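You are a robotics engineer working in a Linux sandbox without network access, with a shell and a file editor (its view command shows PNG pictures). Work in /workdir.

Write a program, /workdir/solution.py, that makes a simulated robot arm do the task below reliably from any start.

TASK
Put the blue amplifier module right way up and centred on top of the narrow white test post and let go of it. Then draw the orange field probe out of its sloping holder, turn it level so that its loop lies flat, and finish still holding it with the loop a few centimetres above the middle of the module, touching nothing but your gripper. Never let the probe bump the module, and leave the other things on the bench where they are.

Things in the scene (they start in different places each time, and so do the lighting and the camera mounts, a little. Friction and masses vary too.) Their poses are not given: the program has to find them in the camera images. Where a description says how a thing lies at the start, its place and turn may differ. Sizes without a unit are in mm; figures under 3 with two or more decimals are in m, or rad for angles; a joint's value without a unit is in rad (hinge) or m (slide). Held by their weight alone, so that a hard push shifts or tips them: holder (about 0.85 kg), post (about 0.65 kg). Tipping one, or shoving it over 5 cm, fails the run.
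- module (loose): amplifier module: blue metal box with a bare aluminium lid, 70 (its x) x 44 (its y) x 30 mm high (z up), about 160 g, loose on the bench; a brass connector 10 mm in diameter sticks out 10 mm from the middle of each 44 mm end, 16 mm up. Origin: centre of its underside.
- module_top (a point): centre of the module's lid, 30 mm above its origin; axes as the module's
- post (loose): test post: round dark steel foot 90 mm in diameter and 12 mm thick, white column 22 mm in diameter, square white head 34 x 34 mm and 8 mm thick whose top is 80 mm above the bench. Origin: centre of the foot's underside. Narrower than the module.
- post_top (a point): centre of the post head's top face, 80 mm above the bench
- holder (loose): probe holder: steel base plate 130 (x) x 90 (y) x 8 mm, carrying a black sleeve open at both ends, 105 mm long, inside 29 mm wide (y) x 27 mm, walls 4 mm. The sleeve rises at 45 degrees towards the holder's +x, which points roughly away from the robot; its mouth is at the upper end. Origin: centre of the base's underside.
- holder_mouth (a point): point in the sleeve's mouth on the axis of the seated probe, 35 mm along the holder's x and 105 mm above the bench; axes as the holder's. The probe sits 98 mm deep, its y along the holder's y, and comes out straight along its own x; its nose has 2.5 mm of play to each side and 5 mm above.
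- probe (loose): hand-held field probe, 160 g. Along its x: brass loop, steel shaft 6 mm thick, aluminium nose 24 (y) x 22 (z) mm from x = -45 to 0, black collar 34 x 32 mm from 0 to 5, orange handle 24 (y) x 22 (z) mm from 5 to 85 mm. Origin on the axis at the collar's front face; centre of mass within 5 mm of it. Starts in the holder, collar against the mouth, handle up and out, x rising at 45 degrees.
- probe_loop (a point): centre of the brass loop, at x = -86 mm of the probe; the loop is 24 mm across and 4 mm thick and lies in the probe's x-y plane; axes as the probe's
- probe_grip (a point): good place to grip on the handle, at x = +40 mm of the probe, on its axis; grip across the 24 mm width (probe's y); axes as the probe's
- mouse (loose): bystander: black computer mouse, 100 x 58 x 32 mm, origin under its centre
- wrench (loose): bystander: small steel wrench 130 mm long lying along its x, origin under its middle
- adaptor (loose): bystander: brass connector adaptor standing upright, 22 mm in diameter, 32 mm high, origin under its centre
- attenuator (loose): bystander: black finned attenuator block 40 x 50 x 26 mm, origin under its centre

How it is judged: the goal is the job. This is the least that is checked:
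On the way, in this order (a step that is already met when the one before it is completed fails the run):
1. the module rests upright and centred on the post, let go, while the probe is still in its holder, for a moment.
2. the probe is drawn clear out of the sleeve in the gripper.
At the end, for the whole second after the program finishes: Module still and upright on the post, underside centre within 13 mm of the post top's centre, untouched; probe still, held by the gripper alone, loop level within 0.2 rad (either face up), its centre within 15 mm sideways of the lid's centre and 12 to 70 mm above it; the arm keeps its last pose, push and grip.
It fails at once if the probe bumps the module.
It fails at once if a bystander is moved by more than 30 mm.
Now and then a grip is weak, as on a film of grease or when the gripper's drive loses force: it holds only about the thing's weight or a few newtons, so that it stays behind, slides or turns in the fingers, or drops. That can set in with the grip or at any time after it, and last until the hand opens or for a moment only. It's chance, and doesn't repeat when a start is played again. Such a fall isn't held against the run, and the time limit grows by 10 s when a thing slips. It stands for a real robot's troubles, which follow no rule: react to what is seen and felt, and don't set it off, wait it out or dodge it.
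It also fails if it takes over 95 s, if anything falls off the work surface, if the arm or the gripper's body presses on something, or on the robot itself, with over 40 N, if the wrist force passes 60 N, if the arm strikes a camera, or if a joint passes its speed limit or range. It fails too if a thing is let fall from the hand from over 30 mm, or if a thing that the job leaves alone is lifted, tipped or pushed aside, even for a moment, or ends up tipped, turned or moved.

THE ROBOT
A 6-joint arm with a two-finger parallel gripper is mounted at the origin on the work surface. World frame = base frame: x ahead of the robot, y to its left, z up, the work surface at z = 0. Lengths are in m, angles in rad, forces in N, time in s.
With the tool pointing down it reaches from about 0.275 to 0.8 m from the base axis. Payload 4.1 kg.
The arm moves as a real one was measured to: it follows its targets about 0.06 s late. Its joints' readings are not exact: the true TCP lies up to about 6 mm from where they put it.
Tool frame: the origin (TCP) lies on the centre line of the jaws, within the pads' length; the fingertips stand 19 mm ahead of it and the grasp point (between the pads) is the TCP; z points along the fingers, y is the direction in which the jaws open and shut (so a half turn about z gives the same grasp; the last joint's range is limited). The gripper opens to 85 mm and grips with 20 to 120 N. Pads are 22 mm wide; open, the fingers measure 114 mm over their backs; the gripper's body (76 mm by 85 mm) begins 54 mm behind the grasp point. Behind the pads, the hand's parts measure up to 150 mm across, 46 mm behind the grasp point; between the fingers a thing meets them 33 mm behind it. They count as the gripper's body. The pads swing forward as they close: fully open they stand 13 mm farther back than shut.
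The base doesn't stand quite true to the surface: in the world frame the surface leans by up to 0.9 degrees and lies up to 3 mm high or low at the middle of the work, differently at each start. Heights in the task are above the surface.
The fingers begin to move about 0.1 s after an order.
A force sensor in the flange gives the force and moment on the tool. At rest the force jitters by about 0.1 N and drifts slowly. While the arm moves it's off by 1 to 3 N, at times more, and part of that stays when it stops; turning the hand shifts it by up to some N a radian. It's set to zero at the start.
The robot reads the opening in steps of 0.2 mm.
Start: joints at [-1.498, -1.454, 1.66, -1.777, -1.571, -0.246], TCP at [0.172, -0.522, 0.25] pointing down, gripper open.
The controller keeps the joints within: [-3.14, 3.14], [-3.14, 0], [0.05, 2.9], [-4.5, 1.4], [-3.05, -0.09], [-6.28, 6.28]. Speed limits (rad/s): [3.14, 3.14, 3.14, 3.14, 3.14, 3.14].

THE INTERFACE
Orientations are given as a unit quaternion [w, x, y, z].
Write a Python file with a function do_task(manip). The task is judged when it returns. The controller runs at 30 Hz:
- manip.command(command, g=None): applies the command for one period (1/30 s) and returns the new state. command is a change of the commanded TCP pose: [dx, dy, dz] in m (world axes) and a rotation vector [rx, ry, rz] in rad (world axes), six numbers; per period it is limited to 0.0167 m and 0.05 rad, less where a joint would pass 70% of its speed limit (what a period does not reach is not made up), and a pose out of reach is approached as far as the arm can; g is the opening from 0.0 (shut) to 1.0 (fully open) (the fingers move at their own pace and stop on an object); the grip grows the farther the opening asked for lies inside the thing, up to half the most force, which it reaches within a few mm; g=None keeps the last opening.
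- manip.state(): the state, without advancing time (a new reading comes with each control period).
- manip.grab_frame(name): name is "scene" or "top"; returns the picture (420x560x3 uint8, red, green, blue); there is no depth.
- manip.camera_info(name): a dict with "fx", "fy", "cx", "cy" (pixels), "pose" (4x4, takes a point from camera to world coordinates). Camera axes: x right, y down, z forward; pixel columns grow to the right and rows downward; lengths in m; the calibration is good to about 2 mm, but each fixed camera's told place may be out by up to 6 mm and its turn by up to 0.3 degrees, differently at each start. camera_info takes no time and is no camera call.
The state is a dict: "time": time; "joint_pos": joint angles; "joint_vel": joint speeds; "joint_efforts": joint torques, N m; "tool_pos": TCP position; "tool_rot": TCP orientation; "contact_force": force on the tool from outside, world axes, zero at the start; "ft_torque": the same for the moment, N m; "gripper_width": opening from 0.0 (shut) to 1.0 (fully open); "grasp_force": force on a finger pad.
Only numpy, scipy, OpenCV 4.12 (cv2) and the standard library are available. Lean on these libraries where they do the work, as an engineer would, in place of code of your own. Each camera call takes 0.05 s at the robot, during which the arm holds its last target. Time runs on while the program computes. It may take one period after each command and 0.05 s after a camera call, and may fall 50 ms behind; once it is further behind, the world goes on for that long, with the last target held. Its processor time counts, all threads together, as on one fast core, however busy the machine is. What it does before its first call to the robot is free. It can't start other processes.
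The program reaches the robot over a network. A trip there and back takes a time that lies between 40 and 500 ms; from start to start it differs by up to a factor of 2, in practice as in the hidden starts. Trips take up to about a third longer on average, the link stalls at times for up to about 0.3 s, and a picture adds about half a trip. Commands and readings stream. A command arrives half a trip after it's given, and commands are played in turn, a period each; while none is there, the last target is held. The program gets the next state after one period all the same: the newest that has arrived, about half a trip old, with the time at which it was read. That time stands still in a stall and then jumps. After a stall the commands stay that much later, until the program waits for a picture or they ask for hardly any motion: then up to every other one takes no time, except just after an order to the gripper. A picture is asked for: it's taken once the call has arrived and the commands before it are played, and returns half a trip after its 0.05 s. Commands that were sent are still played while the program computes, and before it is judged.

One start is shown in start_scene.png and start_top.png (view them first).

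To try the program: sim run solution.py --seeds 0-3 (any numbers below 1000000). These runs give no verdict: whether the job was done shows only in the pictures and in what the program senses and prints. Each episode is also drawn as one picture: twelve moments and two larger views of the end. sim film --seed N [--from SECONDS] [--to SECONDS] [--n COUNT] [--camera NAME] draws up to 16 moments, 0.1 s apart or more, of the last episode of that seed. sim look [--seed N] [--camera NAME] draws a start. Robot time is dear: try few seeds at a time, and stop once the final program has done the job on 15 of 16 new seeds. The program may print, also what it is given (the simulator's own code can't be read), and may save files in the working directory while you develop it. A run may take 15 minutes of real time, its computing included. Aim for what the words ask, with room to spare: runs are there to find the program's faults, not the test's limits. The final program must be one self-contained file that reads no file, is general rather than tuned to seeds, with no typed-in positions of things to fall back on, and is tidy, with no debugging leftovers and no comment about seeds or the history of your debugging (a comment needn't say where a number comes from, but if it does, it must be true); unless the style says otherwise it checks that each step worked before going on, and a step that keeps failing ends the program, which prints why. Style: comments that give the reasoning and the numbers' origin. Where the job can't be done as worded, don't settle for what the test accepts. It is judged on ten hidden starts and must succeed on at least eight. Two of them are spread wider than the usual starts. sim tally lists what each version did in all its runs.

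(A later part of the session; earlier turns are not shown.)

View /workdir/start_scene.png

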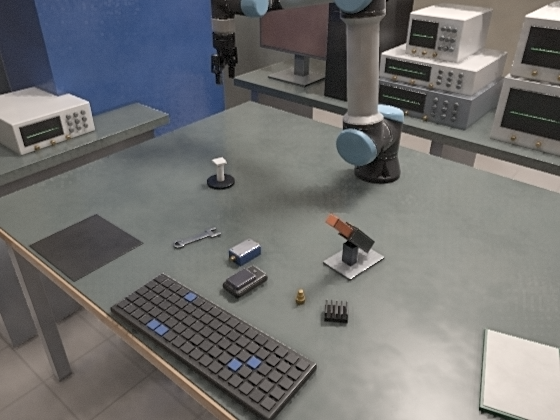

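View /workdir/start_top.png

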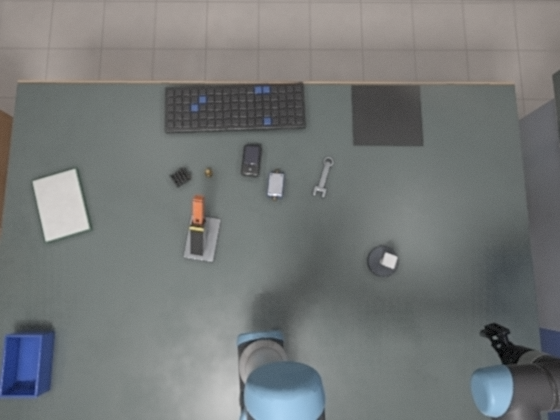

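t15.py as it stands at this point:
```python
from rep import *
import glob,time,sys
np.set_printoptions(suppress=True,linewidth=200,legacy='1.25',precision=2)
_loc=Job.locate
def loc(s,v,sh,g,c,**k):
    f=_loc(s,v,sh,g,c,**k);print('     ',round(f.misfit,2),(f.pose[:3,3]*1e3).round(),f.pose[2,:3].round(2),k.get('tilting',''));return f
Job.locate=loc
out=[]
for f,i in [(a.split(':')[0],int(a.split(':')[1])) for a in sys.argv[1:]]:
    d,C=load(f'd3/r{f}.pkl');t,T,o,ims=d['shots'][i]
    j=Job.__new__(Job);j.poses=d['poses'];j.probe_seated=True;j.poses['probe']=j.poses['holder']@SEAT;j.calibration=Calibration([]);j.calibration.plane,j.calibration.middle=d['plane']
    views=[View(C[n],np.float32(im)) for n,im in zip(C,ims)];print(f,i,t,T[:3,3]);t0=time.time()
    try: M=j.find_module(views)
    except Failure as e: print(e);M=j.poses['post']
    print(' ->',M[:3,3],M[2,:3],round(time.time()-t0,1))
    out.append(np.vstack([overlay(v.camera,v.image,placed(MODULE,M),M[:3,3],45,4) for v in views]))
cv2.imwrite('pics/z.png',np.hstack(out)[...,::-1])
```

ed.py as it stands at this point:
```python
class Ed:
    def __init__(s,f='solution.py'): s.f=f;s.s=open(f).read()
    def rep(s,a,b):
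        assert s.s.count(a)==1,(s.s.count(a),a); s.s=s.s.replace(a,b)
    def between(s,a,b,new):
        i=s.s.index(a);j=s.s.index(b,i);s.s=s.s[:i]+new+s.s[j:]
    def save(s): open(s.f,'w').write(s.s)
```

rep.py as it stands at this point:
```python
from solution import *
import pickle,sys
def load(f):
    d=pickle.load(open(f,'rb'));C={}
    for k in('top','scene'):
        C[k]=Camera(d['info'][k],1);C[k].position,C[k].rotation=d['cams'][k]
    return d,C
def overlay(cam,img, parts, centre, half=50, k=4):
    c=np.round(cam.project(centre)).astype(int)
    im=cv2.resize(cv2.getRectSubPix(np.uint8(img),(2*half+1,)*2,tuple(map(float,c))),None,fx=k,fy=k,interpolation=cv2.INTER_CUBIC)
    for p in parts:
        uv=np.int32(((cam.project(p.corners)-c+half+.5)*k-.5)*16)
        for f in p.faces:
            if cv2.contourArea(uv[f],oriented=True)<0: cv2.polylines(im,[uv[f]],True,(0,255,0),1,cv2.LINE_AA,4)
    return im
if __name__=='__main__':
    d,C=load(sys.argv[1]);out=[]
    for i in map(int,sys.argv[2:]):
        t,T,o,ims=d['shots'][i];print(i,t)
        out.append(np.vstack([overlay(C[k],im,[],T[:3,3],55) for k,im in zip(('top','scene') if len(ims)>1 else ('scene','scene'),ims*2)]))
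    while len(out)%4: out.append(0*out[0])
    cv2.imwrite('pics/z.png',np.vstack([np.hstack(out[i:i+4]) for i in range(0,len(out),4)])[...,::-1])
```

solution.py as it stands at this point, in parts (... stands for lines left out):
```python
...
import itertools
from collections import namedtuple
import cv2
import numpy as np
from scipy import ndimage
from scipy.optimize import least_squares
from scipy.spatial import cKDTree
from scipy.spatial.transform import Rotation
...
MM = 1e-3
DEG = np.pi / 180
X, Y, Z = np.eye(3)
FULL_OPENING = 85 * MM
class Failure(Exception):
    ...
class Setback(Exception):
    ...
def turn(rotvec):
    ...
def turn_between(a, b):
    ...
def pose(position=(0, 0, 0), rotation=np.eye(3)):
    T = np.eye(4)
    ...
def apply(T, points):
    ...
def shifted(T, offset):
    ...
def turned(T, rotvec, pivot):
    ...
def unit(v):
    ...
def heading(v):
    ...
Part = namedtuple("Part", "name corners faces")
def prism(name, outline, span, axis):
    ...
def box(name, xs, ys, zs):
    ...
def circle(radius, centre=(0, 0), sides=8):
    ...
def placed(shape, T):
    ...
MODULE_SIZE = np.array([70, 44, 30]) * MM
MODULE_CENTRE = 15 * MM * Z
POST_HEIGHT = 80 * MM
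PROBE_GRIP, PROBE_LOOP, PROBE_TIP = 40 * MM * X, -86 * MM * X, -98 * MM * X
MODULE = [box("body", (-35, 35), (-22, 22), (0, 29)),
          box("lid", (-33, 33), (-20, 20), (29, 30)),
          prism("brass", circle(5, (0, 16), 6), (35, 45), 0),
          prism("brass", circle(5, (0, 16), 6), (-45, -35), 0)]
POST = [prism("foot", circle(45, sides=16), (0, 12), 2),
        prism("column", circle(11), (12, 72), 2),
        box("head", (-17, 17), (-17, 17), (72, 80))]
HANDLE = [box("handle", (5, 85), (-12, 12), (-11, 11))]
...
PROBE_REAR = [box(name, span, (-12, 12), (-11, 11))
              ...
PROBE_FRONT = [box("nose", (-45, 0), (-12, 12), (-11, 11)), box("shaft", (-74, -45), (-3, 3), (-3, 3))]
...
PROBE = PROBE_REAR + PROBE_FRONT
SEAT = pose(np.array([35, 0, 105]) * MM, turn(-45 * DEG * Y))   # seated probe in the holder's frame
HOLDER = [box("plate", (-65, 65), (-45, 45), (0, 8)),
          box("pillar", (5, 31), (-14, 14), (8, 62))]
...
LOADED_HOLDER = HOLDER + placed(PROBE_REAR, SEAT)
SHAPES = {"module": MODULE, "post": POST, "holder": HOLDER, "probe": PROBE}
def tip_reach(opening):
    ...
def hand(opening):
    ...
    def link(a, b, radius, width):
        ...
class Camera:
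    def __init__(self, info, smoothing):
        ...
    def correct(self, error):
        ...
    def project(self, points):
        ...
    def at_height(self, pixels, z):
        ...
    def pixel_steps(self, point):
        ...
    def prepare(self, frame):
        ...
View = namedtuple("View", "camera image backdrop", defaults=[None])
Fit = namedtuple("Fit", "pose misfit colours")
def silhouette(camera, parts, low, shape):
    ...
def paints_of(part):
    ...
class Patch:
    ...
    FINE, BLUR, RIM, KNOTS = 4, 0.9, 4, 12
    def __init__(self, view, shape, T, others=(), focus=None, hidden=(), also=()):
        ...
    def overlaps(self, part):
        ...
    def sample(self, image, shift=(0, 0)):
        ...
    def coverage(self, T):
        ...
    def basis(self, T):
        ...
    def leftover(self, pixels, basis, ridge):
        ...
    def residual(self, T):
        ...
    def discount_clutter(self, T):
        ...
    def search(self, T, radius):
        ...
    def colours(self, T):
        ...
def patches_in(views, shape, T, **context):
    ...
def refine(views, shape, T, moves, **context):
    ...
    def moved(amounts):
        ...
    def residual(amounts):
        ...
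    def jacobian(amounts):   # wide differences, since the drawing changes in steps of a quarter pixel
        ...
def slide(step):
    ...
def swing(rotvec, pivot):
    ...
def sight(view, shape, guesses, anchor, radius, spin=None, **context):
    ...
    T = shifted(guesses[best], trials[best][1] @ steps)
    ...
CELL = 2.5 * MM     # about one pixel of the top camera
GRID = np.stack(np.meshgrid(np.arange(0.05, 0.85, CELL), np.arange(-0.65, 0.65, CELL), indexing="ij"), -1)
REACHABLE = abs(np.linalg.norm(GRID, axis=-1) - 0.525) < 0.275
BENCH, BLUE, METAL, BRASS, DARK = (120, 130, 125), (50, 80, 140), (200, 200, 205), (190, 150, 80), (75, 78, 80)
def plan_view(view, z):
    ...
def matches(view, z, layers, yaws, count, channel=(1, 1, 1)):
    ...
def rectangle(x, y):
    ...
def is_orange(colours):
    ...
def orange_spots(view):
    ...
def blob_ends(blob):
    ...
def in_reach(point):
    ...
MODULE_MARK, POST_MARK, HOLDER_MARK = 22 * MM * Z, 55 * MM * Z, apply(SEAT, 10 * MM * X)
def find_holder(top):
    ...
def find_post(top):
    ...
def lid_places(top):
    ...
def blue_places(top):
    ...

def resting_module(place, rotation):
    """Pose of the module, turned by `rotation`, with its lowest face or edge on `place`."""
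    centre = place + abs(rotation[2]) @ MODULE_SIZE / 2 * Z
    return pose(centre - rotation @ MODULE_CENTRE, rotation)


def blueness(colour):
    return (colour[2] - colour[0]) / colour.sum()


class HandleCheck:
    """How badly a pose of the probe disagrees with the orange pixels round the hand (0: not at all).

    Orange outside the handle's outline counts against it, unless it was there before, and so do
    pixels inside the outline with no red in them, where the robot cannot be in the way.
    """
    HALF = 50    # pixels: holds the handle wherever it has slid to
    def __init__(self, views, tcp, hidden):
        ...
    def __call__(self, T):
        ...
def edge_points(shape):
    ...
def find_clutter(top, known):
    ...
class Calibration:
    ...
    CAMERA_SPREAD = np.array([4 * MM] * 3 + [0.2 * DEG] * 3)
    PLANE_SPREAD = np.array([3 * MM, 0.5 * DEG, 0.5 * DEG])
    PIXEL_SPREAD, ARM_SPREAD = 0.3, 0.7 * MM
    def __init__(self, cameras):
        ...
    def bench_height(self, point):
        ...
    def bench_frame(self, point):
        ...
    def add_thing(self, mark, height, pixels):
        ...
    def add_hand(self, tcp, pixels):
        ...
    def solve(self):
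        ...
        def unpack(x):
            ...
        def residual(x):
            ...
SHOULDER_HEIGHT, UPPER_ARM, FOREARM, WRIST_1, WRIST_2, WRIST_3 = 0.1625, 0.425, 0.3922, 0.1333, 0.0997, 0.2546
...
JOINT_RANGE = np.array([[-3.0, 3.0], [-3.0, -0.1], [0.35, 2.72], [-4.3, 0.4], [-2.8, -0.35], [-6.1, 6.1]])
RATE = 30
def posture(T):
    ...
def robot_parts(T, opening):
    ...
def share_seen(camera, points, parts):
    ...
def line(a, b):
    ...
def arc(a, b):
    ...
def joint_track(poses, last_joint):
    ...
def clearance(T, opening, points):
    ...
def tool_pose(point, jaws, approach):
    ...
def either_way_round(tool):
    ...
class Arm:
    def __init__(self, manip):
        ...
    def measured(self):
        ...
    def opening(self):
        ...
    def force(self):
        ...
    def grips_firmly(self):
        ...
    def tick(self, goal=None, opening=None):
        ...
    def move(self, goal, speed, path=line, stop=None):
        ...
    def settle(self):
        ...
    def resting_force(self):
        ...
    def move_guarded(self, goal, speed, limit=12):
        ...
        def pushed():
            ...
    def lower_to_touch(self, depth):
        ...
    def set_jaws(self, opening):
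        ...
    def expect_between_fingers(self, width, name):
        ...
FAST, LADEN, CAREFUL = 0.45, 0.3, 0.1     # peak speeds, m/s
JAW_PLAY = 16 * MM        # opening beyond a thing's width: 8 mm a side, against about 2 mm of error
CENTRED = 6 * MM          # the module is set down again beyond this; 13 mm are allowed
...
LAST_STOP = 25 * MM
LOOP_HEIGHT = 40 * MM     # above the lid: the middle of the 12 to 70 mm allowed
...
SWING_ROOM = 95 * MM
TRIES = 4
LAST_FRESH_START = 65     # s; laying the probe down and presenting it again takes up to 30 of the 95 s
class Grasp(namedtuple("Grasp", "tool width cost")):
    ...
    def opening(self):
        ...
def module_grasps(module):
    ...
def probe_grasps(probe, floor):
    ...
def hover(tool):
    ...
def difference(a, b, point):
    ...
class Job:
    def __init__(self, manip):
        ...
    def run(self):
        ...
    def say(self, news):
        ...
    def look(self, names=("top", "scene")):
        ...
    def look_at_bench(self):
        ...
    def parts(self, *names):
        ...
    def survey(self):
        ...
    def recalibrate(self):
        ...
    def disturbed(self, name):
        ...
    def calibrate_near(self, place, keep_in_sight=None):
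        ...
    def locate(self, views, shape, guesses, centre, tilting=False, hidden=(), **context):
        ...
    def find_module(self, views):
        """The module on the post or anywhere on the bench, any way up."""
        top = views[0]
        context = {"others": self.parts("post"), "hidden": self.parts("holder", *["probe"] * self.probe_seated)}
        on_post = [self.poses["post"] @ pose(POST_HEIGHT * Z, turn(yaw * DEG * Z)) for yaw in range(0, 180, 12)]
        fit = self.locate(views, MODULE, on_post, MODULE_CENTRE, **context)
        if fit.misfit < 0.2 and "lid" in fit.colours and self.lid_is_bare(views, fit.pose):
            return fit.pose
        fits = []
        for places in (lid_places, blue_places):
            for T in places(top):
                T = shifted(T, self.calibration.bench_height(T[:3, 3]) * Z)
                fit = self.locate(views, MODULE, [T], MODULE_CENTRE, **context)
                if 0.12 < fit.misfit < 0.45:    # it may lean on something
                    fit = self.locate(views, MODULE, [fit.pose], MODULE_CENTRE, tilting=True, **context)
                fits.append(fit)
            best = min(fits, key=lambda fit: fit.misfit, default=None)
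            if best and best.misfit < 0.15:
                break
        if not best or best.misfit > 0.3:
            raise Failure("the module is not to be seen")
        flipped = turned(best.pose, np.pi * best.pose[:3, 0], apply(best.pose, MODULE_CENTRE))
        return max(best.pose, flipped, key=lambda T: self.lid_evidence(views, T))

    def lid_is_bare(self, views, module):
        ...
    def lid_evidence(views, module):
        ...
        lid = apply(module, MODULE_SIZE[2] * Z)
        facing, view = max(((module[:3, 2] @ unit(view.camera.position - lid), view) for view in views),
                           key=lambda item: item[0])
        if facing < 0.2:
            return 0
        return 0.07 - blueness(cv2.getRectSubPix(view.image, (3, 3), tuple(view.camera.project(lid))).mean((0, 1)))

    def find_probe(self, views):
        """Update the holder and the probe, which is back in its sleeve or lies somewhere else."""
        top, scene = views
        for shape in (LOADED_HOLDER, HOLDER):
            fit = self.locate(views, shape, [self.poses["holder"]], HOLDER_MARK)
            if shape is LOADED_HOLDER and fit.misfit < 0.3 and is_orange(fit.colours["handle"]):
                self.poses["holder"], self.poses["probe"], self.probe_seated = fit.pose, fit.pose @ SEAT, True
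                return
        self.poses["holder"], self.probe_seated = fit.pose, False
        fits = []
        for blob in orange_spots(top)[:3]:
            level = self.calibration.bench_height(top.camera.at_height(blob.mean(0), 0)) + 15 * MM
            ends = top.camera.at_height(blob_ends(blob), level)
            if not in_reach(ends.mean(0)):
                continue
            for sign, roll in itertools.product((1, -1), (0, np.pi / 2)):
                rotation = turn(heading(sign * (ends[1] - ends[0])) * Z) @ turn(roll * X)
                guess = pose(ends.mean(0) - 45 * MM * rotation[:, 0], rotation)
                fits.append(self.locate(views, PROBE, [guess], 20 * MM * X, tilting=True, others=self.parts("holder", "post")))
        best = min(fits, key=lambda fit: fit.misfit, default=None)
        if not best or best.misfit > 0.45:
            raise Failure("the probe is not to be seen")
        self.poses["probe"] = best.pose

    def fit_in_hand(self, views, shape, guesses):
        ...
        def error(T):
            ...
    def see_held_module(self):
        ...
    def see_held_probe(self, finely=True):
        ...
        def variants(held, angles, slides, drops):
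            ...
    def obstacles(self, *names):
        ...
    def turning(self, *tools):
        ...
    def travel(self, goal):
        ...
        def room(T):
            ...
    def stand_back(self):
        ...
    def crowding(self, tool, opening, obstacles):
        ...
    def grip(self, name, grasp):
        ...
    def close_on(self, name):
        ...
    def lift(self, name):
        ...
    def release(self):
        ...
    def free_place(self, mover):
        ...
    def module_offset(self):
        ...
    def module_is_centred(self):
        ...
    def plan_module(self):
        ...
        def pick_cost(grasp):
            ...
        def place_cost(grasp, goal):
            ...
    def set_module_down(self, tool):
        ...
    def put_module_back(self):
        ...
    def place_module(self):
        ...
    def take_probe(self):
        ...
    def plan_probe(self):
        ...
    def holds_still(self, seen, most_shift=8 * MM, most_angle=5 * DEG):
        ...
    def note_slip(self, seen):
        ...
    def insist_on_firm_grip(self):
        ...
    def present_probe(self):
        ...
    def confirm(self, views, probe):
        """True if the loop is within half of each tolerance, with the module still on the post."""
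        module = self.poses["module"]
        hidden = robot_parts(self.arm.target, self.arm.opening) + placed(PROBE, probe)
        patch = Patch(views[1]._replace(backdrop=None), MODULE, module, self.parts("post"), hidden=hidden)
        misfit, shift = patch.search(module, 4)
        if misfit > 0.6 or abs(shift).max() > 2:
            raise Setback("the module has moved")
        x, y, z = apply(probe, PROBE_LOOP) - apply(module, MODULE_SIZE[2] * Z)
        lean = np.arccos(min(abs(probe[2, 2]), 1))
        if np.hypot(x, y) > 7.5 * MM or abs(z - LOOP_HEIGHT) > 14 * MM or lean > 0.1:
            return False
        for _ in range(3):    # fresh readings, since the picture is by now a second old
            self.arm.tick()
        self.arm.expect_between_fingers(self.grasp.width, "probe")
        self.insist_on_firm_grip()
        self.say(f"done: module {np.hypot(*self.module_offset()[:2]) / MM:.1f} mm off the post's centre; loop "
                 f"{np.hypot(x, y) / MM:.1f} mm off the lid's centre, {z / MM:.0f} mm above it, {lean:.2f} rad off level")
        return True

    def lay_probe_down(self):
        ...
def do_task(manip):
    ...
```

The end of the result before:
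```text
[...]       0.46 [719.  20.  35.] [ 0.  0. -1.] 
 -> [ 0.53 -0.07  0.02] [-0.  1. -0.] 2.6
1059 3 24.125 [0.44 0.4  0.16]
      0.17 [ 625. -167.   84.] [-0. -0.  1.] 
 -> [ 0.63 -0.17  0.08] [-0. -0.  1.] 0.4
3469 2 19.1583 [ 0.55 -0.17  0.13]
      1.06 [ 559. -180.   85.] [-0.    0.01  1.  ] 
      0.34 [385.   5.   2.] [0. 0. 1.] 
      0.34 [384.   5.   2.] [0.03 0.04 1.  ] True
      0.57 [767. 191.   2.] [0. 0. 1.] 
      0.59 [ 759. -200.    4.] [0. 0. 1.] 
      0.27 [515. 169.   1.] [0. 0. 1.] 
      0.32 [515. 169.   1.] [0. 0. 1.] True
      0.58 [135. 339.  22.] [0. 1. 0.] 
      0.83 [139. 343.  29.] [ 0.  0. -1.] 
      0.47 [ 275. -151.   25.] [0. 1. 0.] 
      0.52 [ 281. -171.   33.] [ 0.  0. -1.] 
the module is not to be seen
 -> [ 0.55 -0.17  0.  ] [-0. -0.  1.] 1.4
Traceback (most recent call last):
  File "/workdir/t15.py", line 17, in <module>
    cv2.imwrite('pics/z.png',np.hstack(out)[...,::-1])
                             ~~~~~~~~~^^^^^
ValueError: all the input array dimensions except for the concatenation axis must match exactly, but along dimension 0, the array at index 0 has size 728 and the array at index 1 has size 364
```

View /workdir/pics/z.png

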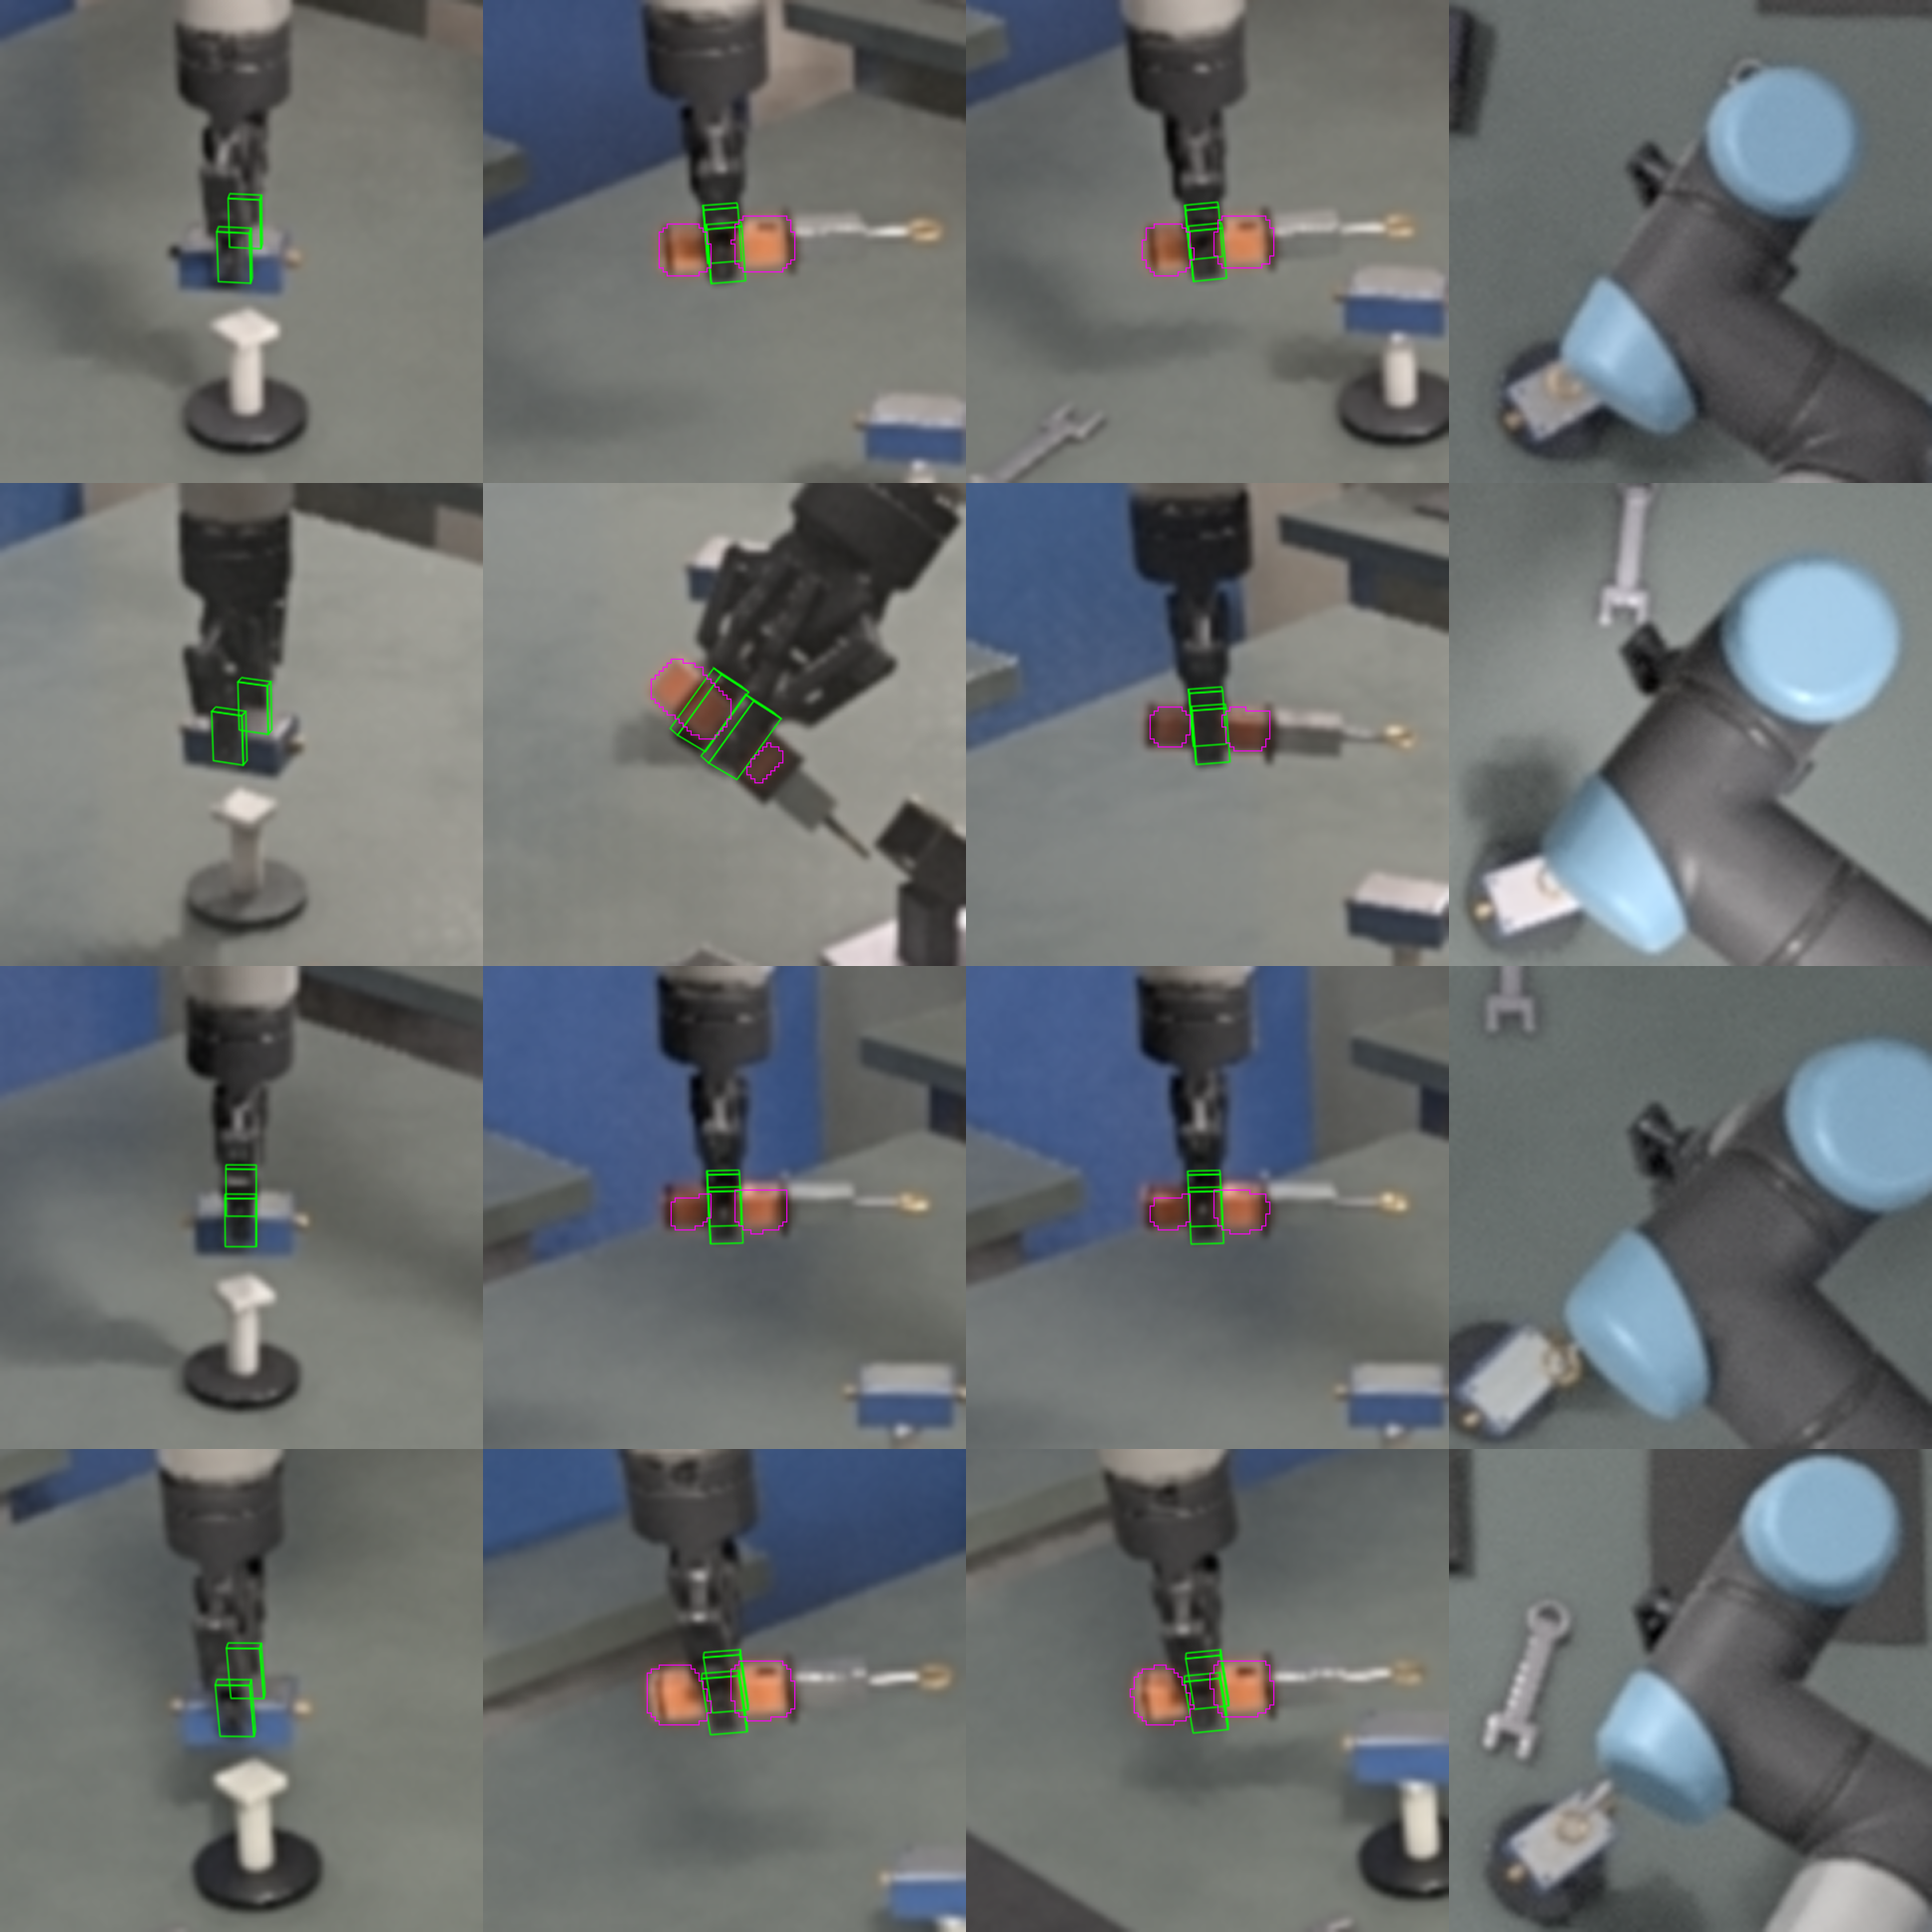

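```bash
cd /workdir; OMP_NUM_THREADS=1 python3 t15.py 19777:3 19783:3 19780:3 19781:3 21839:3 22035:3 22038:3 22668:3 11791:3 11792:3 11793:3 11795:3 7250:3 7254:3 | grep -A1 -E '^[0-9]' | grep '^  '; OMP_NUM_THREADS=1 python3 t15.py 1060:2 3468:3 5517:4 3469:3 3468:5
```

View /workdir/pics/z.png

```text
      0.04 [ 386. -339.   82.] [ 0. -0.  1.] 
      0.17 [ 526. -346.   78.] [ 0.01 -0.01  1.  ] 
      0.03 [ 439. -181.   79.] [-0. -0.  1.] 
      0.07 [ 389. -319.   81.] [0.01 0.   1.  ] 
      0.04 [ 374. -253.   81.] [ 0.01 -0.    1.  ] 
      0.04 [ 475. -343.   77.] [-0. -0.  1.] 
      0.06 [ 565. -177.   83.] [-0.01  0.    1.  ] 
      0.07 [ 508. -280.   80.] [ 0. -0.  1.] 
      0.06 [ 429. -105.   78.] [ 0.01 -0.01  1.  ] 
      0.12 [ 562. -185.   80.] [ 0.   -0.01  1.  ] 
      0.14 [ 403. -135.   83.] [0. 0. 1.] 
      0.04 [ 372. -229.   76.] [ 0.02 -0.01  1.  ] 
      0.06 [ 502. -232.   80.] [ 0.01 -0.01  1.  ] 
      0.07 [ 543. -365.   79.] [0. 0. 1.] 
1060 2 18.2167 [ 0.17 -0.52  0.25]
      11.96 [ 433. -140.   82.] [ 0.01 -0.01  1.  ] 
      0.07 [ 631. -143.    0.] [0. 0. 1.] 
      0.84 [389. 256.   4.] [0. 0. 1.] 
      0.97 [ 428. -125.   -2.] [0. 0. 1.] 
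      0.7 [ 675. -245.    1.] [0. 0. 1.] 
 -> [ 0.63 -0.14  0.  ] [0. 0. 1.] 1.2
3468 3 21.55 [ 0.17 -0.52  0.25]
      5.14 [ 510. -232.   85.] [0.01 0.01 1.  ] 
      0.95 [ 509. -259.   10.] [0. 0. 1.] 
      0.92 [507.  61.  -1.] [0. 0. 1.] 
      0.43 [ 638. -249.    3.] [0. 0. 1.] 
      0.43 [ 638. -248.    2.] [-0.01  0.05  1.  ] True
      1.04 [ 153. -359.    6.] [0. 0. 1.] 
      0.65 [ 651. -128.   23.] [0. 1. 0.] 
      0.16 [ 665. -119.   29.] [ 0.  0. -1.] 
      0.19 [ 665. -118.   30.] [ 0.01 -0.04 -1.  ] True
      0.65 [708.  39.  20.] [0. 1. 0.] 
      0.66 [715.  20.  29.] [ 0.  0. -1.] 
 -> [ 0.67 -0.12  0.03] [ 0.01 -0.04 -1.  ] 2.6
5517 4 29.45 [ 0.17 -0.52  0.25]
      6.12 [ 372. -203.   81.] [0. 0. 1.] 
      0.96 [ 360. -198.    8.] [0. 0. 1.] 
      0.7 [ 216. -459.   -3.] [0. 0. 1.] 
      1.01 [498. 227.  -0.] [0. 0. 1.] 
      2.23 [705. 357.  -6.] [0. 0. 1.] 
      0.2 [531. -74.  18.] [0. 1. 0.] 
      0.2 [531. -74.  18.] [-0.  1. -0.] True
      0.92 [532. -90.  28.] [ 0.  0. -1.] 
      0.59 [713.  38.  13.] [0. 1. 0.] 
      0.46 [719.  20.  35.] [ 0.  0. -1.] 
 -> [ 0.53 -0.07  0.02] [-0.  1. -0.] 2.7
3469 3 23.4333 [ 0.17 -0.52  0.25]
      3.51 [ 539. -158.   87.] [-0. -0.  1.] 
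      0.04 [562.  14.   3.] [0. 0. 1.] 
      1.49 [ 559. -163.    7.] [0. 0. 1.] 
      0.85 [578. 170.   1.] [0. 0. 1.] 
      0.82 [522. 183.   2.] [0. 0. 1.] 
 -> [0.56 0.01 0.  ] [0. 0. 1.] 1.2
3468 5 43.45 [ 0.17 -0.52  0.25]
      5.04 [ 509. -232.   87.] [0.01 0.01 1.  ] 
      0.97 [ 507. -264.   10.] [0. 0. 1.] 
      0.92 [507.  61.  -1.] [0. 0. 1.] 
      0.44 [ 636. -249.    2.] [0. 0. 1.] 
      0.38 [ 639. -243.    2.] [0.02 0.24 0.97] True
      0.99 [ 159. -367.    7.] [0. 0. 1.] 
      0.66 [ 651. -128.   23.] [0. 1. 0.] 
      0.17 [ 665. -119.   29.] [ 0.  0. -1.] 
      0.2 [ 665. -119.   30.] [ 0.03 -0.06 -1.  ] True
      0.69 [706.  38.  18.] [0. 1. 0.] 
      0.68 [715.  20.  28.] [ 0.  0. -1.] 
 -> [ 0.66 -0.12  0.03] [ 0.03 -0.06 -1.  ] 2.8
```

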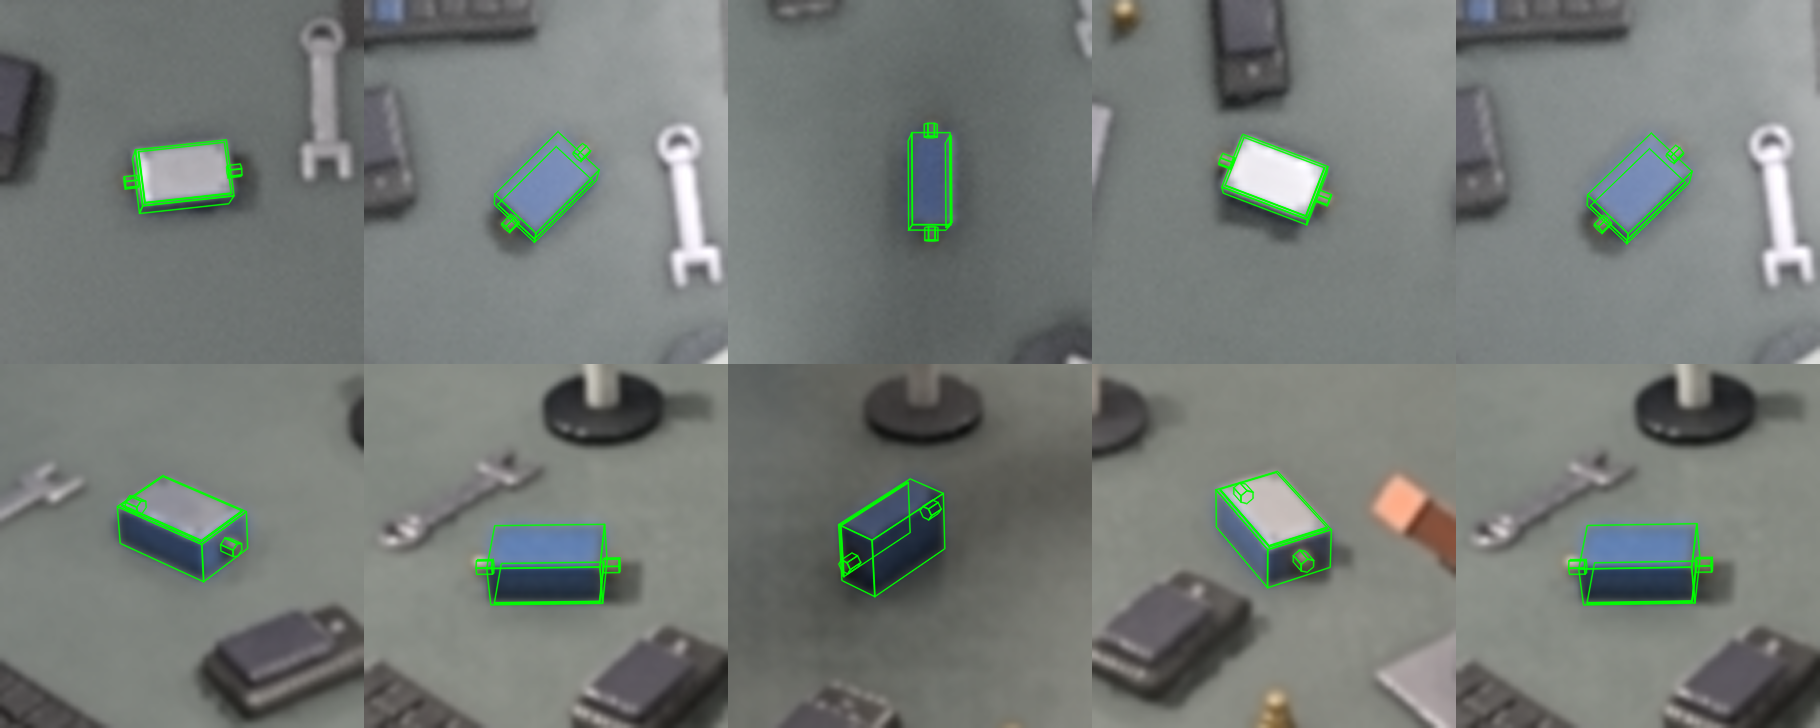

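```bash
cd /workdir; python3 - <<'E'
from ed import Ed
e=Ed()
e.rep('''        if fit.misfit < 0.2 and "lid" in fit.colours and self.lid_is_bare(views, fit.pose):
            return fit.pose
''','''        if fit.misfit < 0.5:    # a bare post gives over 1
            return self.lid_side_sorted(views, fit.pose)
''')
e.rep('''                    fit = self.locate(views, MODULE, [fit.pose], MODULE_CENTRE, tilting=True, **context)
''','''                    leaning = self.locate(views, MODULE, [fit.pose], MODULE_CENTRE, tilting=True, **context)
                    fit = leaning if leaning.misfit < 0.8 * fit.misfit else fit
''')
e.between("        if not best or best.misfit > 0.3:","    def find_probe",'''        if not best or best.misfit > 0.35:    # the mouse, the likeliest look-alike, gives about 0.45
            raise Failure("the module is not to be seen")
        return self.lid_side_sorted(views, best.pose)

    @staticmethod
    def lid_side_sorted(views, module):
        """The outline fits as well after a half roll; the lid is the side that is not blue."""
        def bareness(T):
            lid = apply(T, MODULE_SIZE[2] * Z)
            facing = [T[:3, 2] @ unit(view.camera.position - lid) for view in views]
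            if max(facing) < 0.2:
                return 0    # out of sight: the other side decides
            view = views[np.argmax(facing)]
            red, green, blue = cv2.getRectSubPix(view.image, (3, 3), tuple(view.camera.project(lid))).mean((0, 1))
            return 0.07 - (blue - red) / (red + green + blue)

        return max(module, turned(module, np.pi * module[:3, 0], apply(module, MODULE_CENTRE)), key=bareness)

''')
e.between("def blueness","class HandleCheck","")
e.rep("if misfit > 0.6 or abs(shift)","if misfit > 1 or abs(shift)")
e.save()
E
cat > t16.py <<'E'
from rep import *
import glob
for f in sorted(glob.glob('d3/r*')):
    d,C=load(f);t,T,o,ims=d['shots'][-1];M=d['poses']['module']
    if len(ims)<2 or M[2,3]<.06 or not .015<o<.03 or t<30: continue
    v=View(C['scene'],np.float32(ims[1]));L=apply(M,[0,0,.03]);lid=cv2.getRectSubPix(np.float32(d['shots'][3][3][0]),(3,3),tuple(C['top'].project(L))).mean((0,1))
    print(f,Patch(v,MODULE,M,placed(POST,d['poses']['post']),hidden=robot_parts(T,o)).search(M,4),round((lid[2]-lid[0])/lid.sum(),3))
E
OMP_NUM_THREADS=1 python3 t16.py
mk(){ cat solution.py tail.py tail3.py > $1.py; echo "WHAT,AT,OPEN,LAST=$2" >> $1.py; }
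mk fd "'module',65,55,8"; cat solution.py tail.py tail4.py > fe.py
F='survey|plan_probe|calibrate_near|printed|drawn'
sim run fd.py --seeds 25 | grep -vE "$F"; sim run fe.py --seeds 26,27 | grep -vE "$F"
```

```text
d3/r1059.pkl (np.float32(0.20285986), array([0, 0])) -0.007
d3/r1060.pkl (np.float32(0.13372979), array([0, 0])) -0.006
d3/r11791.pkl (np.float32(0.120523684), array([0, 0])) 0.007
d3/r11792.pkl (np.float32(0.24757254), array([0, 0])) 0.002
d3/r11793.pkl (np.float32(0.10023638), array([0, 0])) -0.006
d3/r11795.pkl (np.float32(0.11379999), array([0, 0])) 0.011
d3/r19777.pkl (np.float32(0.05053973), array([0, 0])) 0.002
d3/r19780.pkl (np.float32(0.023875497), array([0, 0])) 0.005
d3/r19781.pkl (np.float32(0.2574928), array([0, 0])) -0.014
d3/r19783.pkl (np.float32(0.27318645), array([0, 0])) 0.008
d3/r21839.pkl (np.float32(0.07304261), array([0, 0])) 0.007
d3/r22035.pkl (np.float32(0.04575409), array([0, 0])) -0.006
d3/r22038.pkl (np.float32(0.089621924), array([0, 0])) -0.0
d3/r22668.pkl (np.float32(0.24367715), array([0, 0])) 0.009
d3/r28663.pkl (np.float32(0.063900374), array([0, 0])) -0.008
d3/r31360.pkl (np.float32(0.32002327), array([0, 0])) 0.016
d3/r3469.pkl (np.float32(0.22386076), array([0, 0])) -0.011
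d3/r7250.pkl (np.float32(0.1301693), array([0, 0])) -0.007
d3/r7254.pkl (np.float32(0.13423581), array([-1,  0])) 0.0
seed 25: stopped at 67.88 s: the force at the wrist passed 60 N (67.88 s, 5.31 s of it while the program computed)
  peaks (forces smoothed over 0.04 s; joint_speed as a share of its limit): {'wrist_N': 63.8, 'joint_speed': 0.55}
    6644
      [6.6] plan_module cpu0.6 (0.0, 0)
      [13.4] grip cpu0.2 ('module', 42.5, 63.8)
      INJECT 15.9833 [ 0.54 -0.2   0.15]
    18 s: the module is not between the fingers
      [21.7] find_module cpu2.5 ([663.6, -125.7, 29.6, 143.4], -1.0, array([157. , 117.1, -52.9]))
      [21.7] plan_module cpu0.1 (0, 0)
      [30.9] grip cpu0.2 ('module', 68.1, 68.1)
      [38.7] see_held_module cpu0.3 (array([-3. , -0. , -3.8]), 0.0, 67.9)
      touch None at -2.1
      [48.5] find_module cpu2.2 ([237.3, -476.4, 28.4, 60.0], 0.0, array([-269.2, -233.6,  -54.1]))
      [48.5] plan_module cpu0.2 (0, 0)
      [55.8] grip cpu0.2 ('module', 68.0, 68.2)
      [61.4] see_held_module cpu0.5 (array([-23.4,  -0.4, -14.6]), -35.1, 67.7)
    61 s: the module sits 20 mm and 35 degrees off in the fingers
    61 s: a pose is out of the arm's range
1 run
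seed 26: ran (69.58 s, 6.11 s of it while the program computed)
  peaks (forces smoothed over 0.04 s; joint_speed as a share of its limit): {'wrist_N': 15.23, 'joint_speed': 0.54}
    7475
      [13.2] grip cpu0.2 ('module', 67.8, 68.3)
      [18.1] see_held_module cpu0.4 (array([-4.6,  0.1,  1.5]), -1.2, 67.8)
      touch None at -1.1
      [28.0] find_module cpu2.6 ([530.1, -73.9, 18.5, 0.8], 0.0, array([153.7, 125.2, -59.5]))
      [28.0] plan_module cpu0.2 (0, 0)
      [35.5] grip cpu0.2 ('module', 67.8, 66.5)
      [41.0] see_held_module cpu0.4 (array([-3.2, -0.3, -2. ]), -0.0, 67.6)
      touch None at -0.0
      [48.6] find_module cpu0.5 ([375.2, -196.5, 79.2, -156.2], 1.0, array([-0.2,  3. ,  1.6]))
      [53.0] grip cpu0.2 ('probe', 23.0, 62.0)
    54 s: the grip on the probe has weakened; gripping again
      [58.7] see_held_probe cpu0.1 ((array([-0., -0., -0.]), -0.0, 61.4), [0.0, 0.0])
      [63.7] see_held_probe cpu1.0 ((array([-0.5,  0.5,  1. ]), -0.3, 61.4), [0.01, 0.02])
      [66.2] see_held_probe cpu1.0 ((array([-1.5, -0.5, -0.4]), 0.5, 61.4), [0.0, 0.03])
    67 s: done: module 3.0 mm off the post's centre; loop 1.6 mm off the lid's centre, 40 mm above it, 0.01 rad off level
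      holder moved [-0.9 -0.8 -0.9] 0.3
seed 27: ran (30.5 s, 3.55 s of it while the program computed)
  peaks (forces smoothed over 0.04 s; joint_speed as a share of its limit): {'wrist_N': 9.99, 'joint_speed': 0.56}
    7474
      [12.9] grip cpu0.2 ('module', 67.8, 67.7)
      [18.0] see_held_module cpu0.3 (array([ 7.3, -0.6,  0.8]), 9.1, 67.5)
    18 s: the module sits 6 mm and 9 degrees off in the fingers
      [19.1] see_held_module cpu0.3 (array([-1.2,  0.4,  0.3]), -1.8, 67.5)
      touch None at 0.2
    stopped: the module is not to be seen
2 run
```

```bash
cd /workdir; OMP_NUM_THREADS=1 python3 t15.py 7474:4 6644:5; cp pics/z.png pics/z1.png; python3 - <<'E'
from rep import *
d,C=load('d3/r6644.pkl');S=d['shots'];print([(round(s[0]),len(s[3])) for s in S])
d2,C2=load('d3/r7474.pkl')
r=[overlay(C['scene'],S[i][3][-1],[],S[i][1][:3,3],45,4) for i in(4,6)]
a=np.hstack([cv2.imread('pics/z1.png')[...,::-1],np.vstack(r)])
b=np.hstack([d2['shots'][4][3][0],d2['shots'][4][3][1]])[:,:a.shape[1]]
cv2.imwrite('pics/z.png',np.vstack([a,b])[...,::-1])
E
```

View /workdir/pics/z.png

```text
7474 4 27.5417 [ 0.17 -0.52  0.25]
      8.07 [ 428. -163.   81.] [ 0.01 -0.    1.  ] 
      0.97 [ 441. -156.   -4.] [0. 0. 1.] 
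      0.65 [555. 238.   5.] [0. 0. 1.] 
      0.63 [491. 226.   4.] [0. 0. 1.] 
      0.77 [ 706. -203.    1.] [0. 0. 1.] 
      0.37 [ 456. -358.   21.] [0. 1. 0.] 
      0.33 [ 458. -356.   19.] [-0.    0.99  0.13] True
      0.46 [ 474. -349.   29.] [ 0.  0. -1.] 
      0.88 [ 750. -217.   25.] [0. 1. 0.] 
      0.92 [ 742. -214.   31.] [ 0.  0. -1.] 
the module is not to be seen
 -> [ 0.44 -0.16  0.  ] [ 0.01 -0.    1.  ] 3.7
6644 5 48.5333 [ 0.17 -0.52  0.25]
      5.18 [ 511. -232.   86.] [0.01 0.01 1.  ] 
      1.11 [ 523. -271.   11.] [0. 0. 1.] 
      0.94 [507.  61.  -1.] [0. 0. 1.] 
      0.79 [ 633. -224.    1.] [0. 0. 1.] 
      1.01 [ 162. -369.    8.] [0. 0. 1.] 
      0.19 [ 237. -476.   28.] [0. 1. 0.] 
      0.19 [ 237. -476.   29.] [-0.03  1.    0.  ] True
      0.67 [ 254. -489.   39.] [ 0.  0. -1.] 
      0.69 [708.  39.  19.] [0. 1. 0.] 
      0.67 [719.  20.  31.] [ 0.  0. -1.] 
 -> [ 0.24 -0.48  0.03] [0. 1. 0.] 3.1
[(1, 2), (7, 2), (18, 1), (22, 2), (39, 1), (49, 2), (61, 1)]
```

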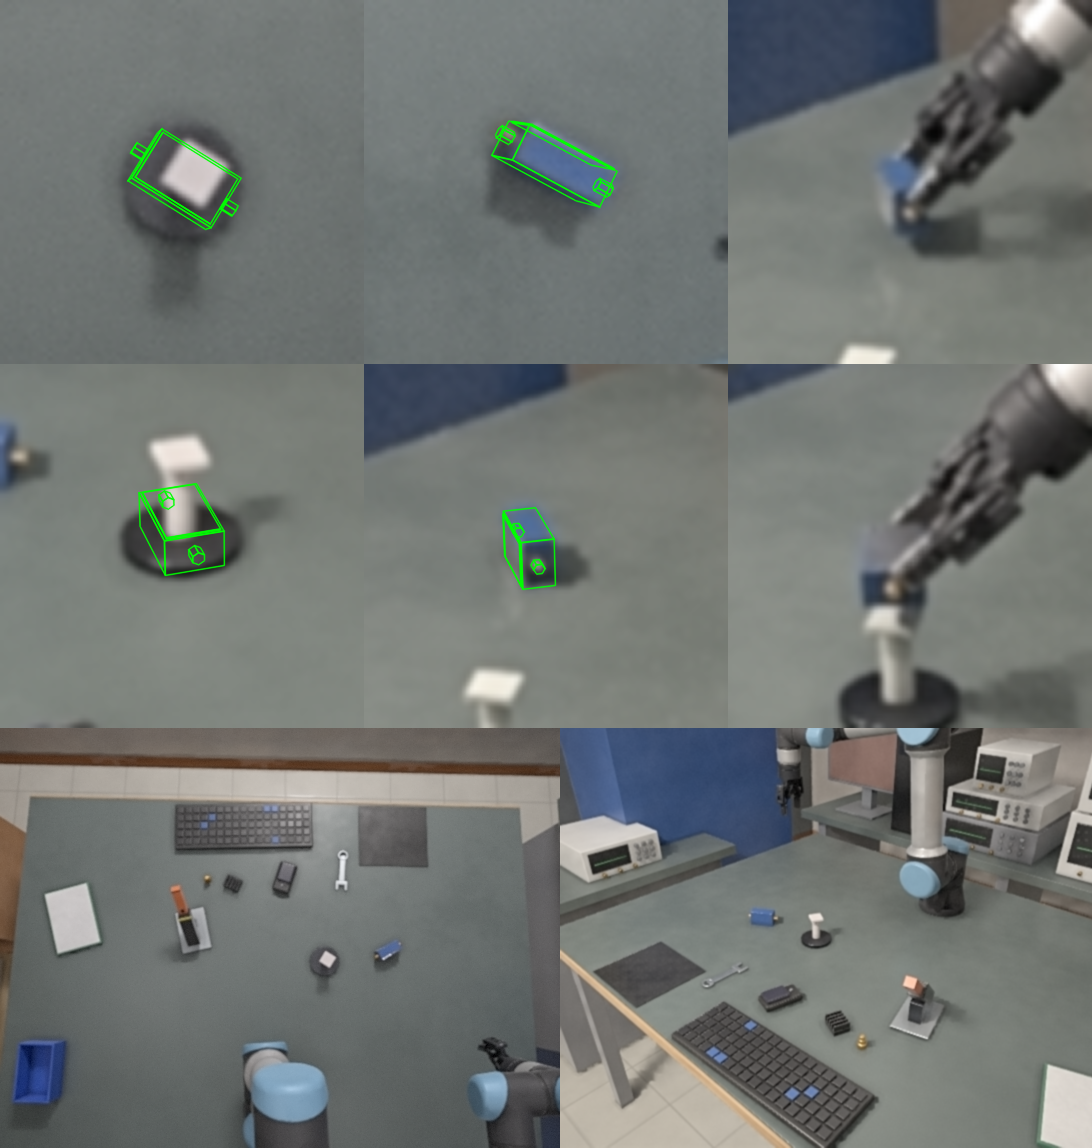

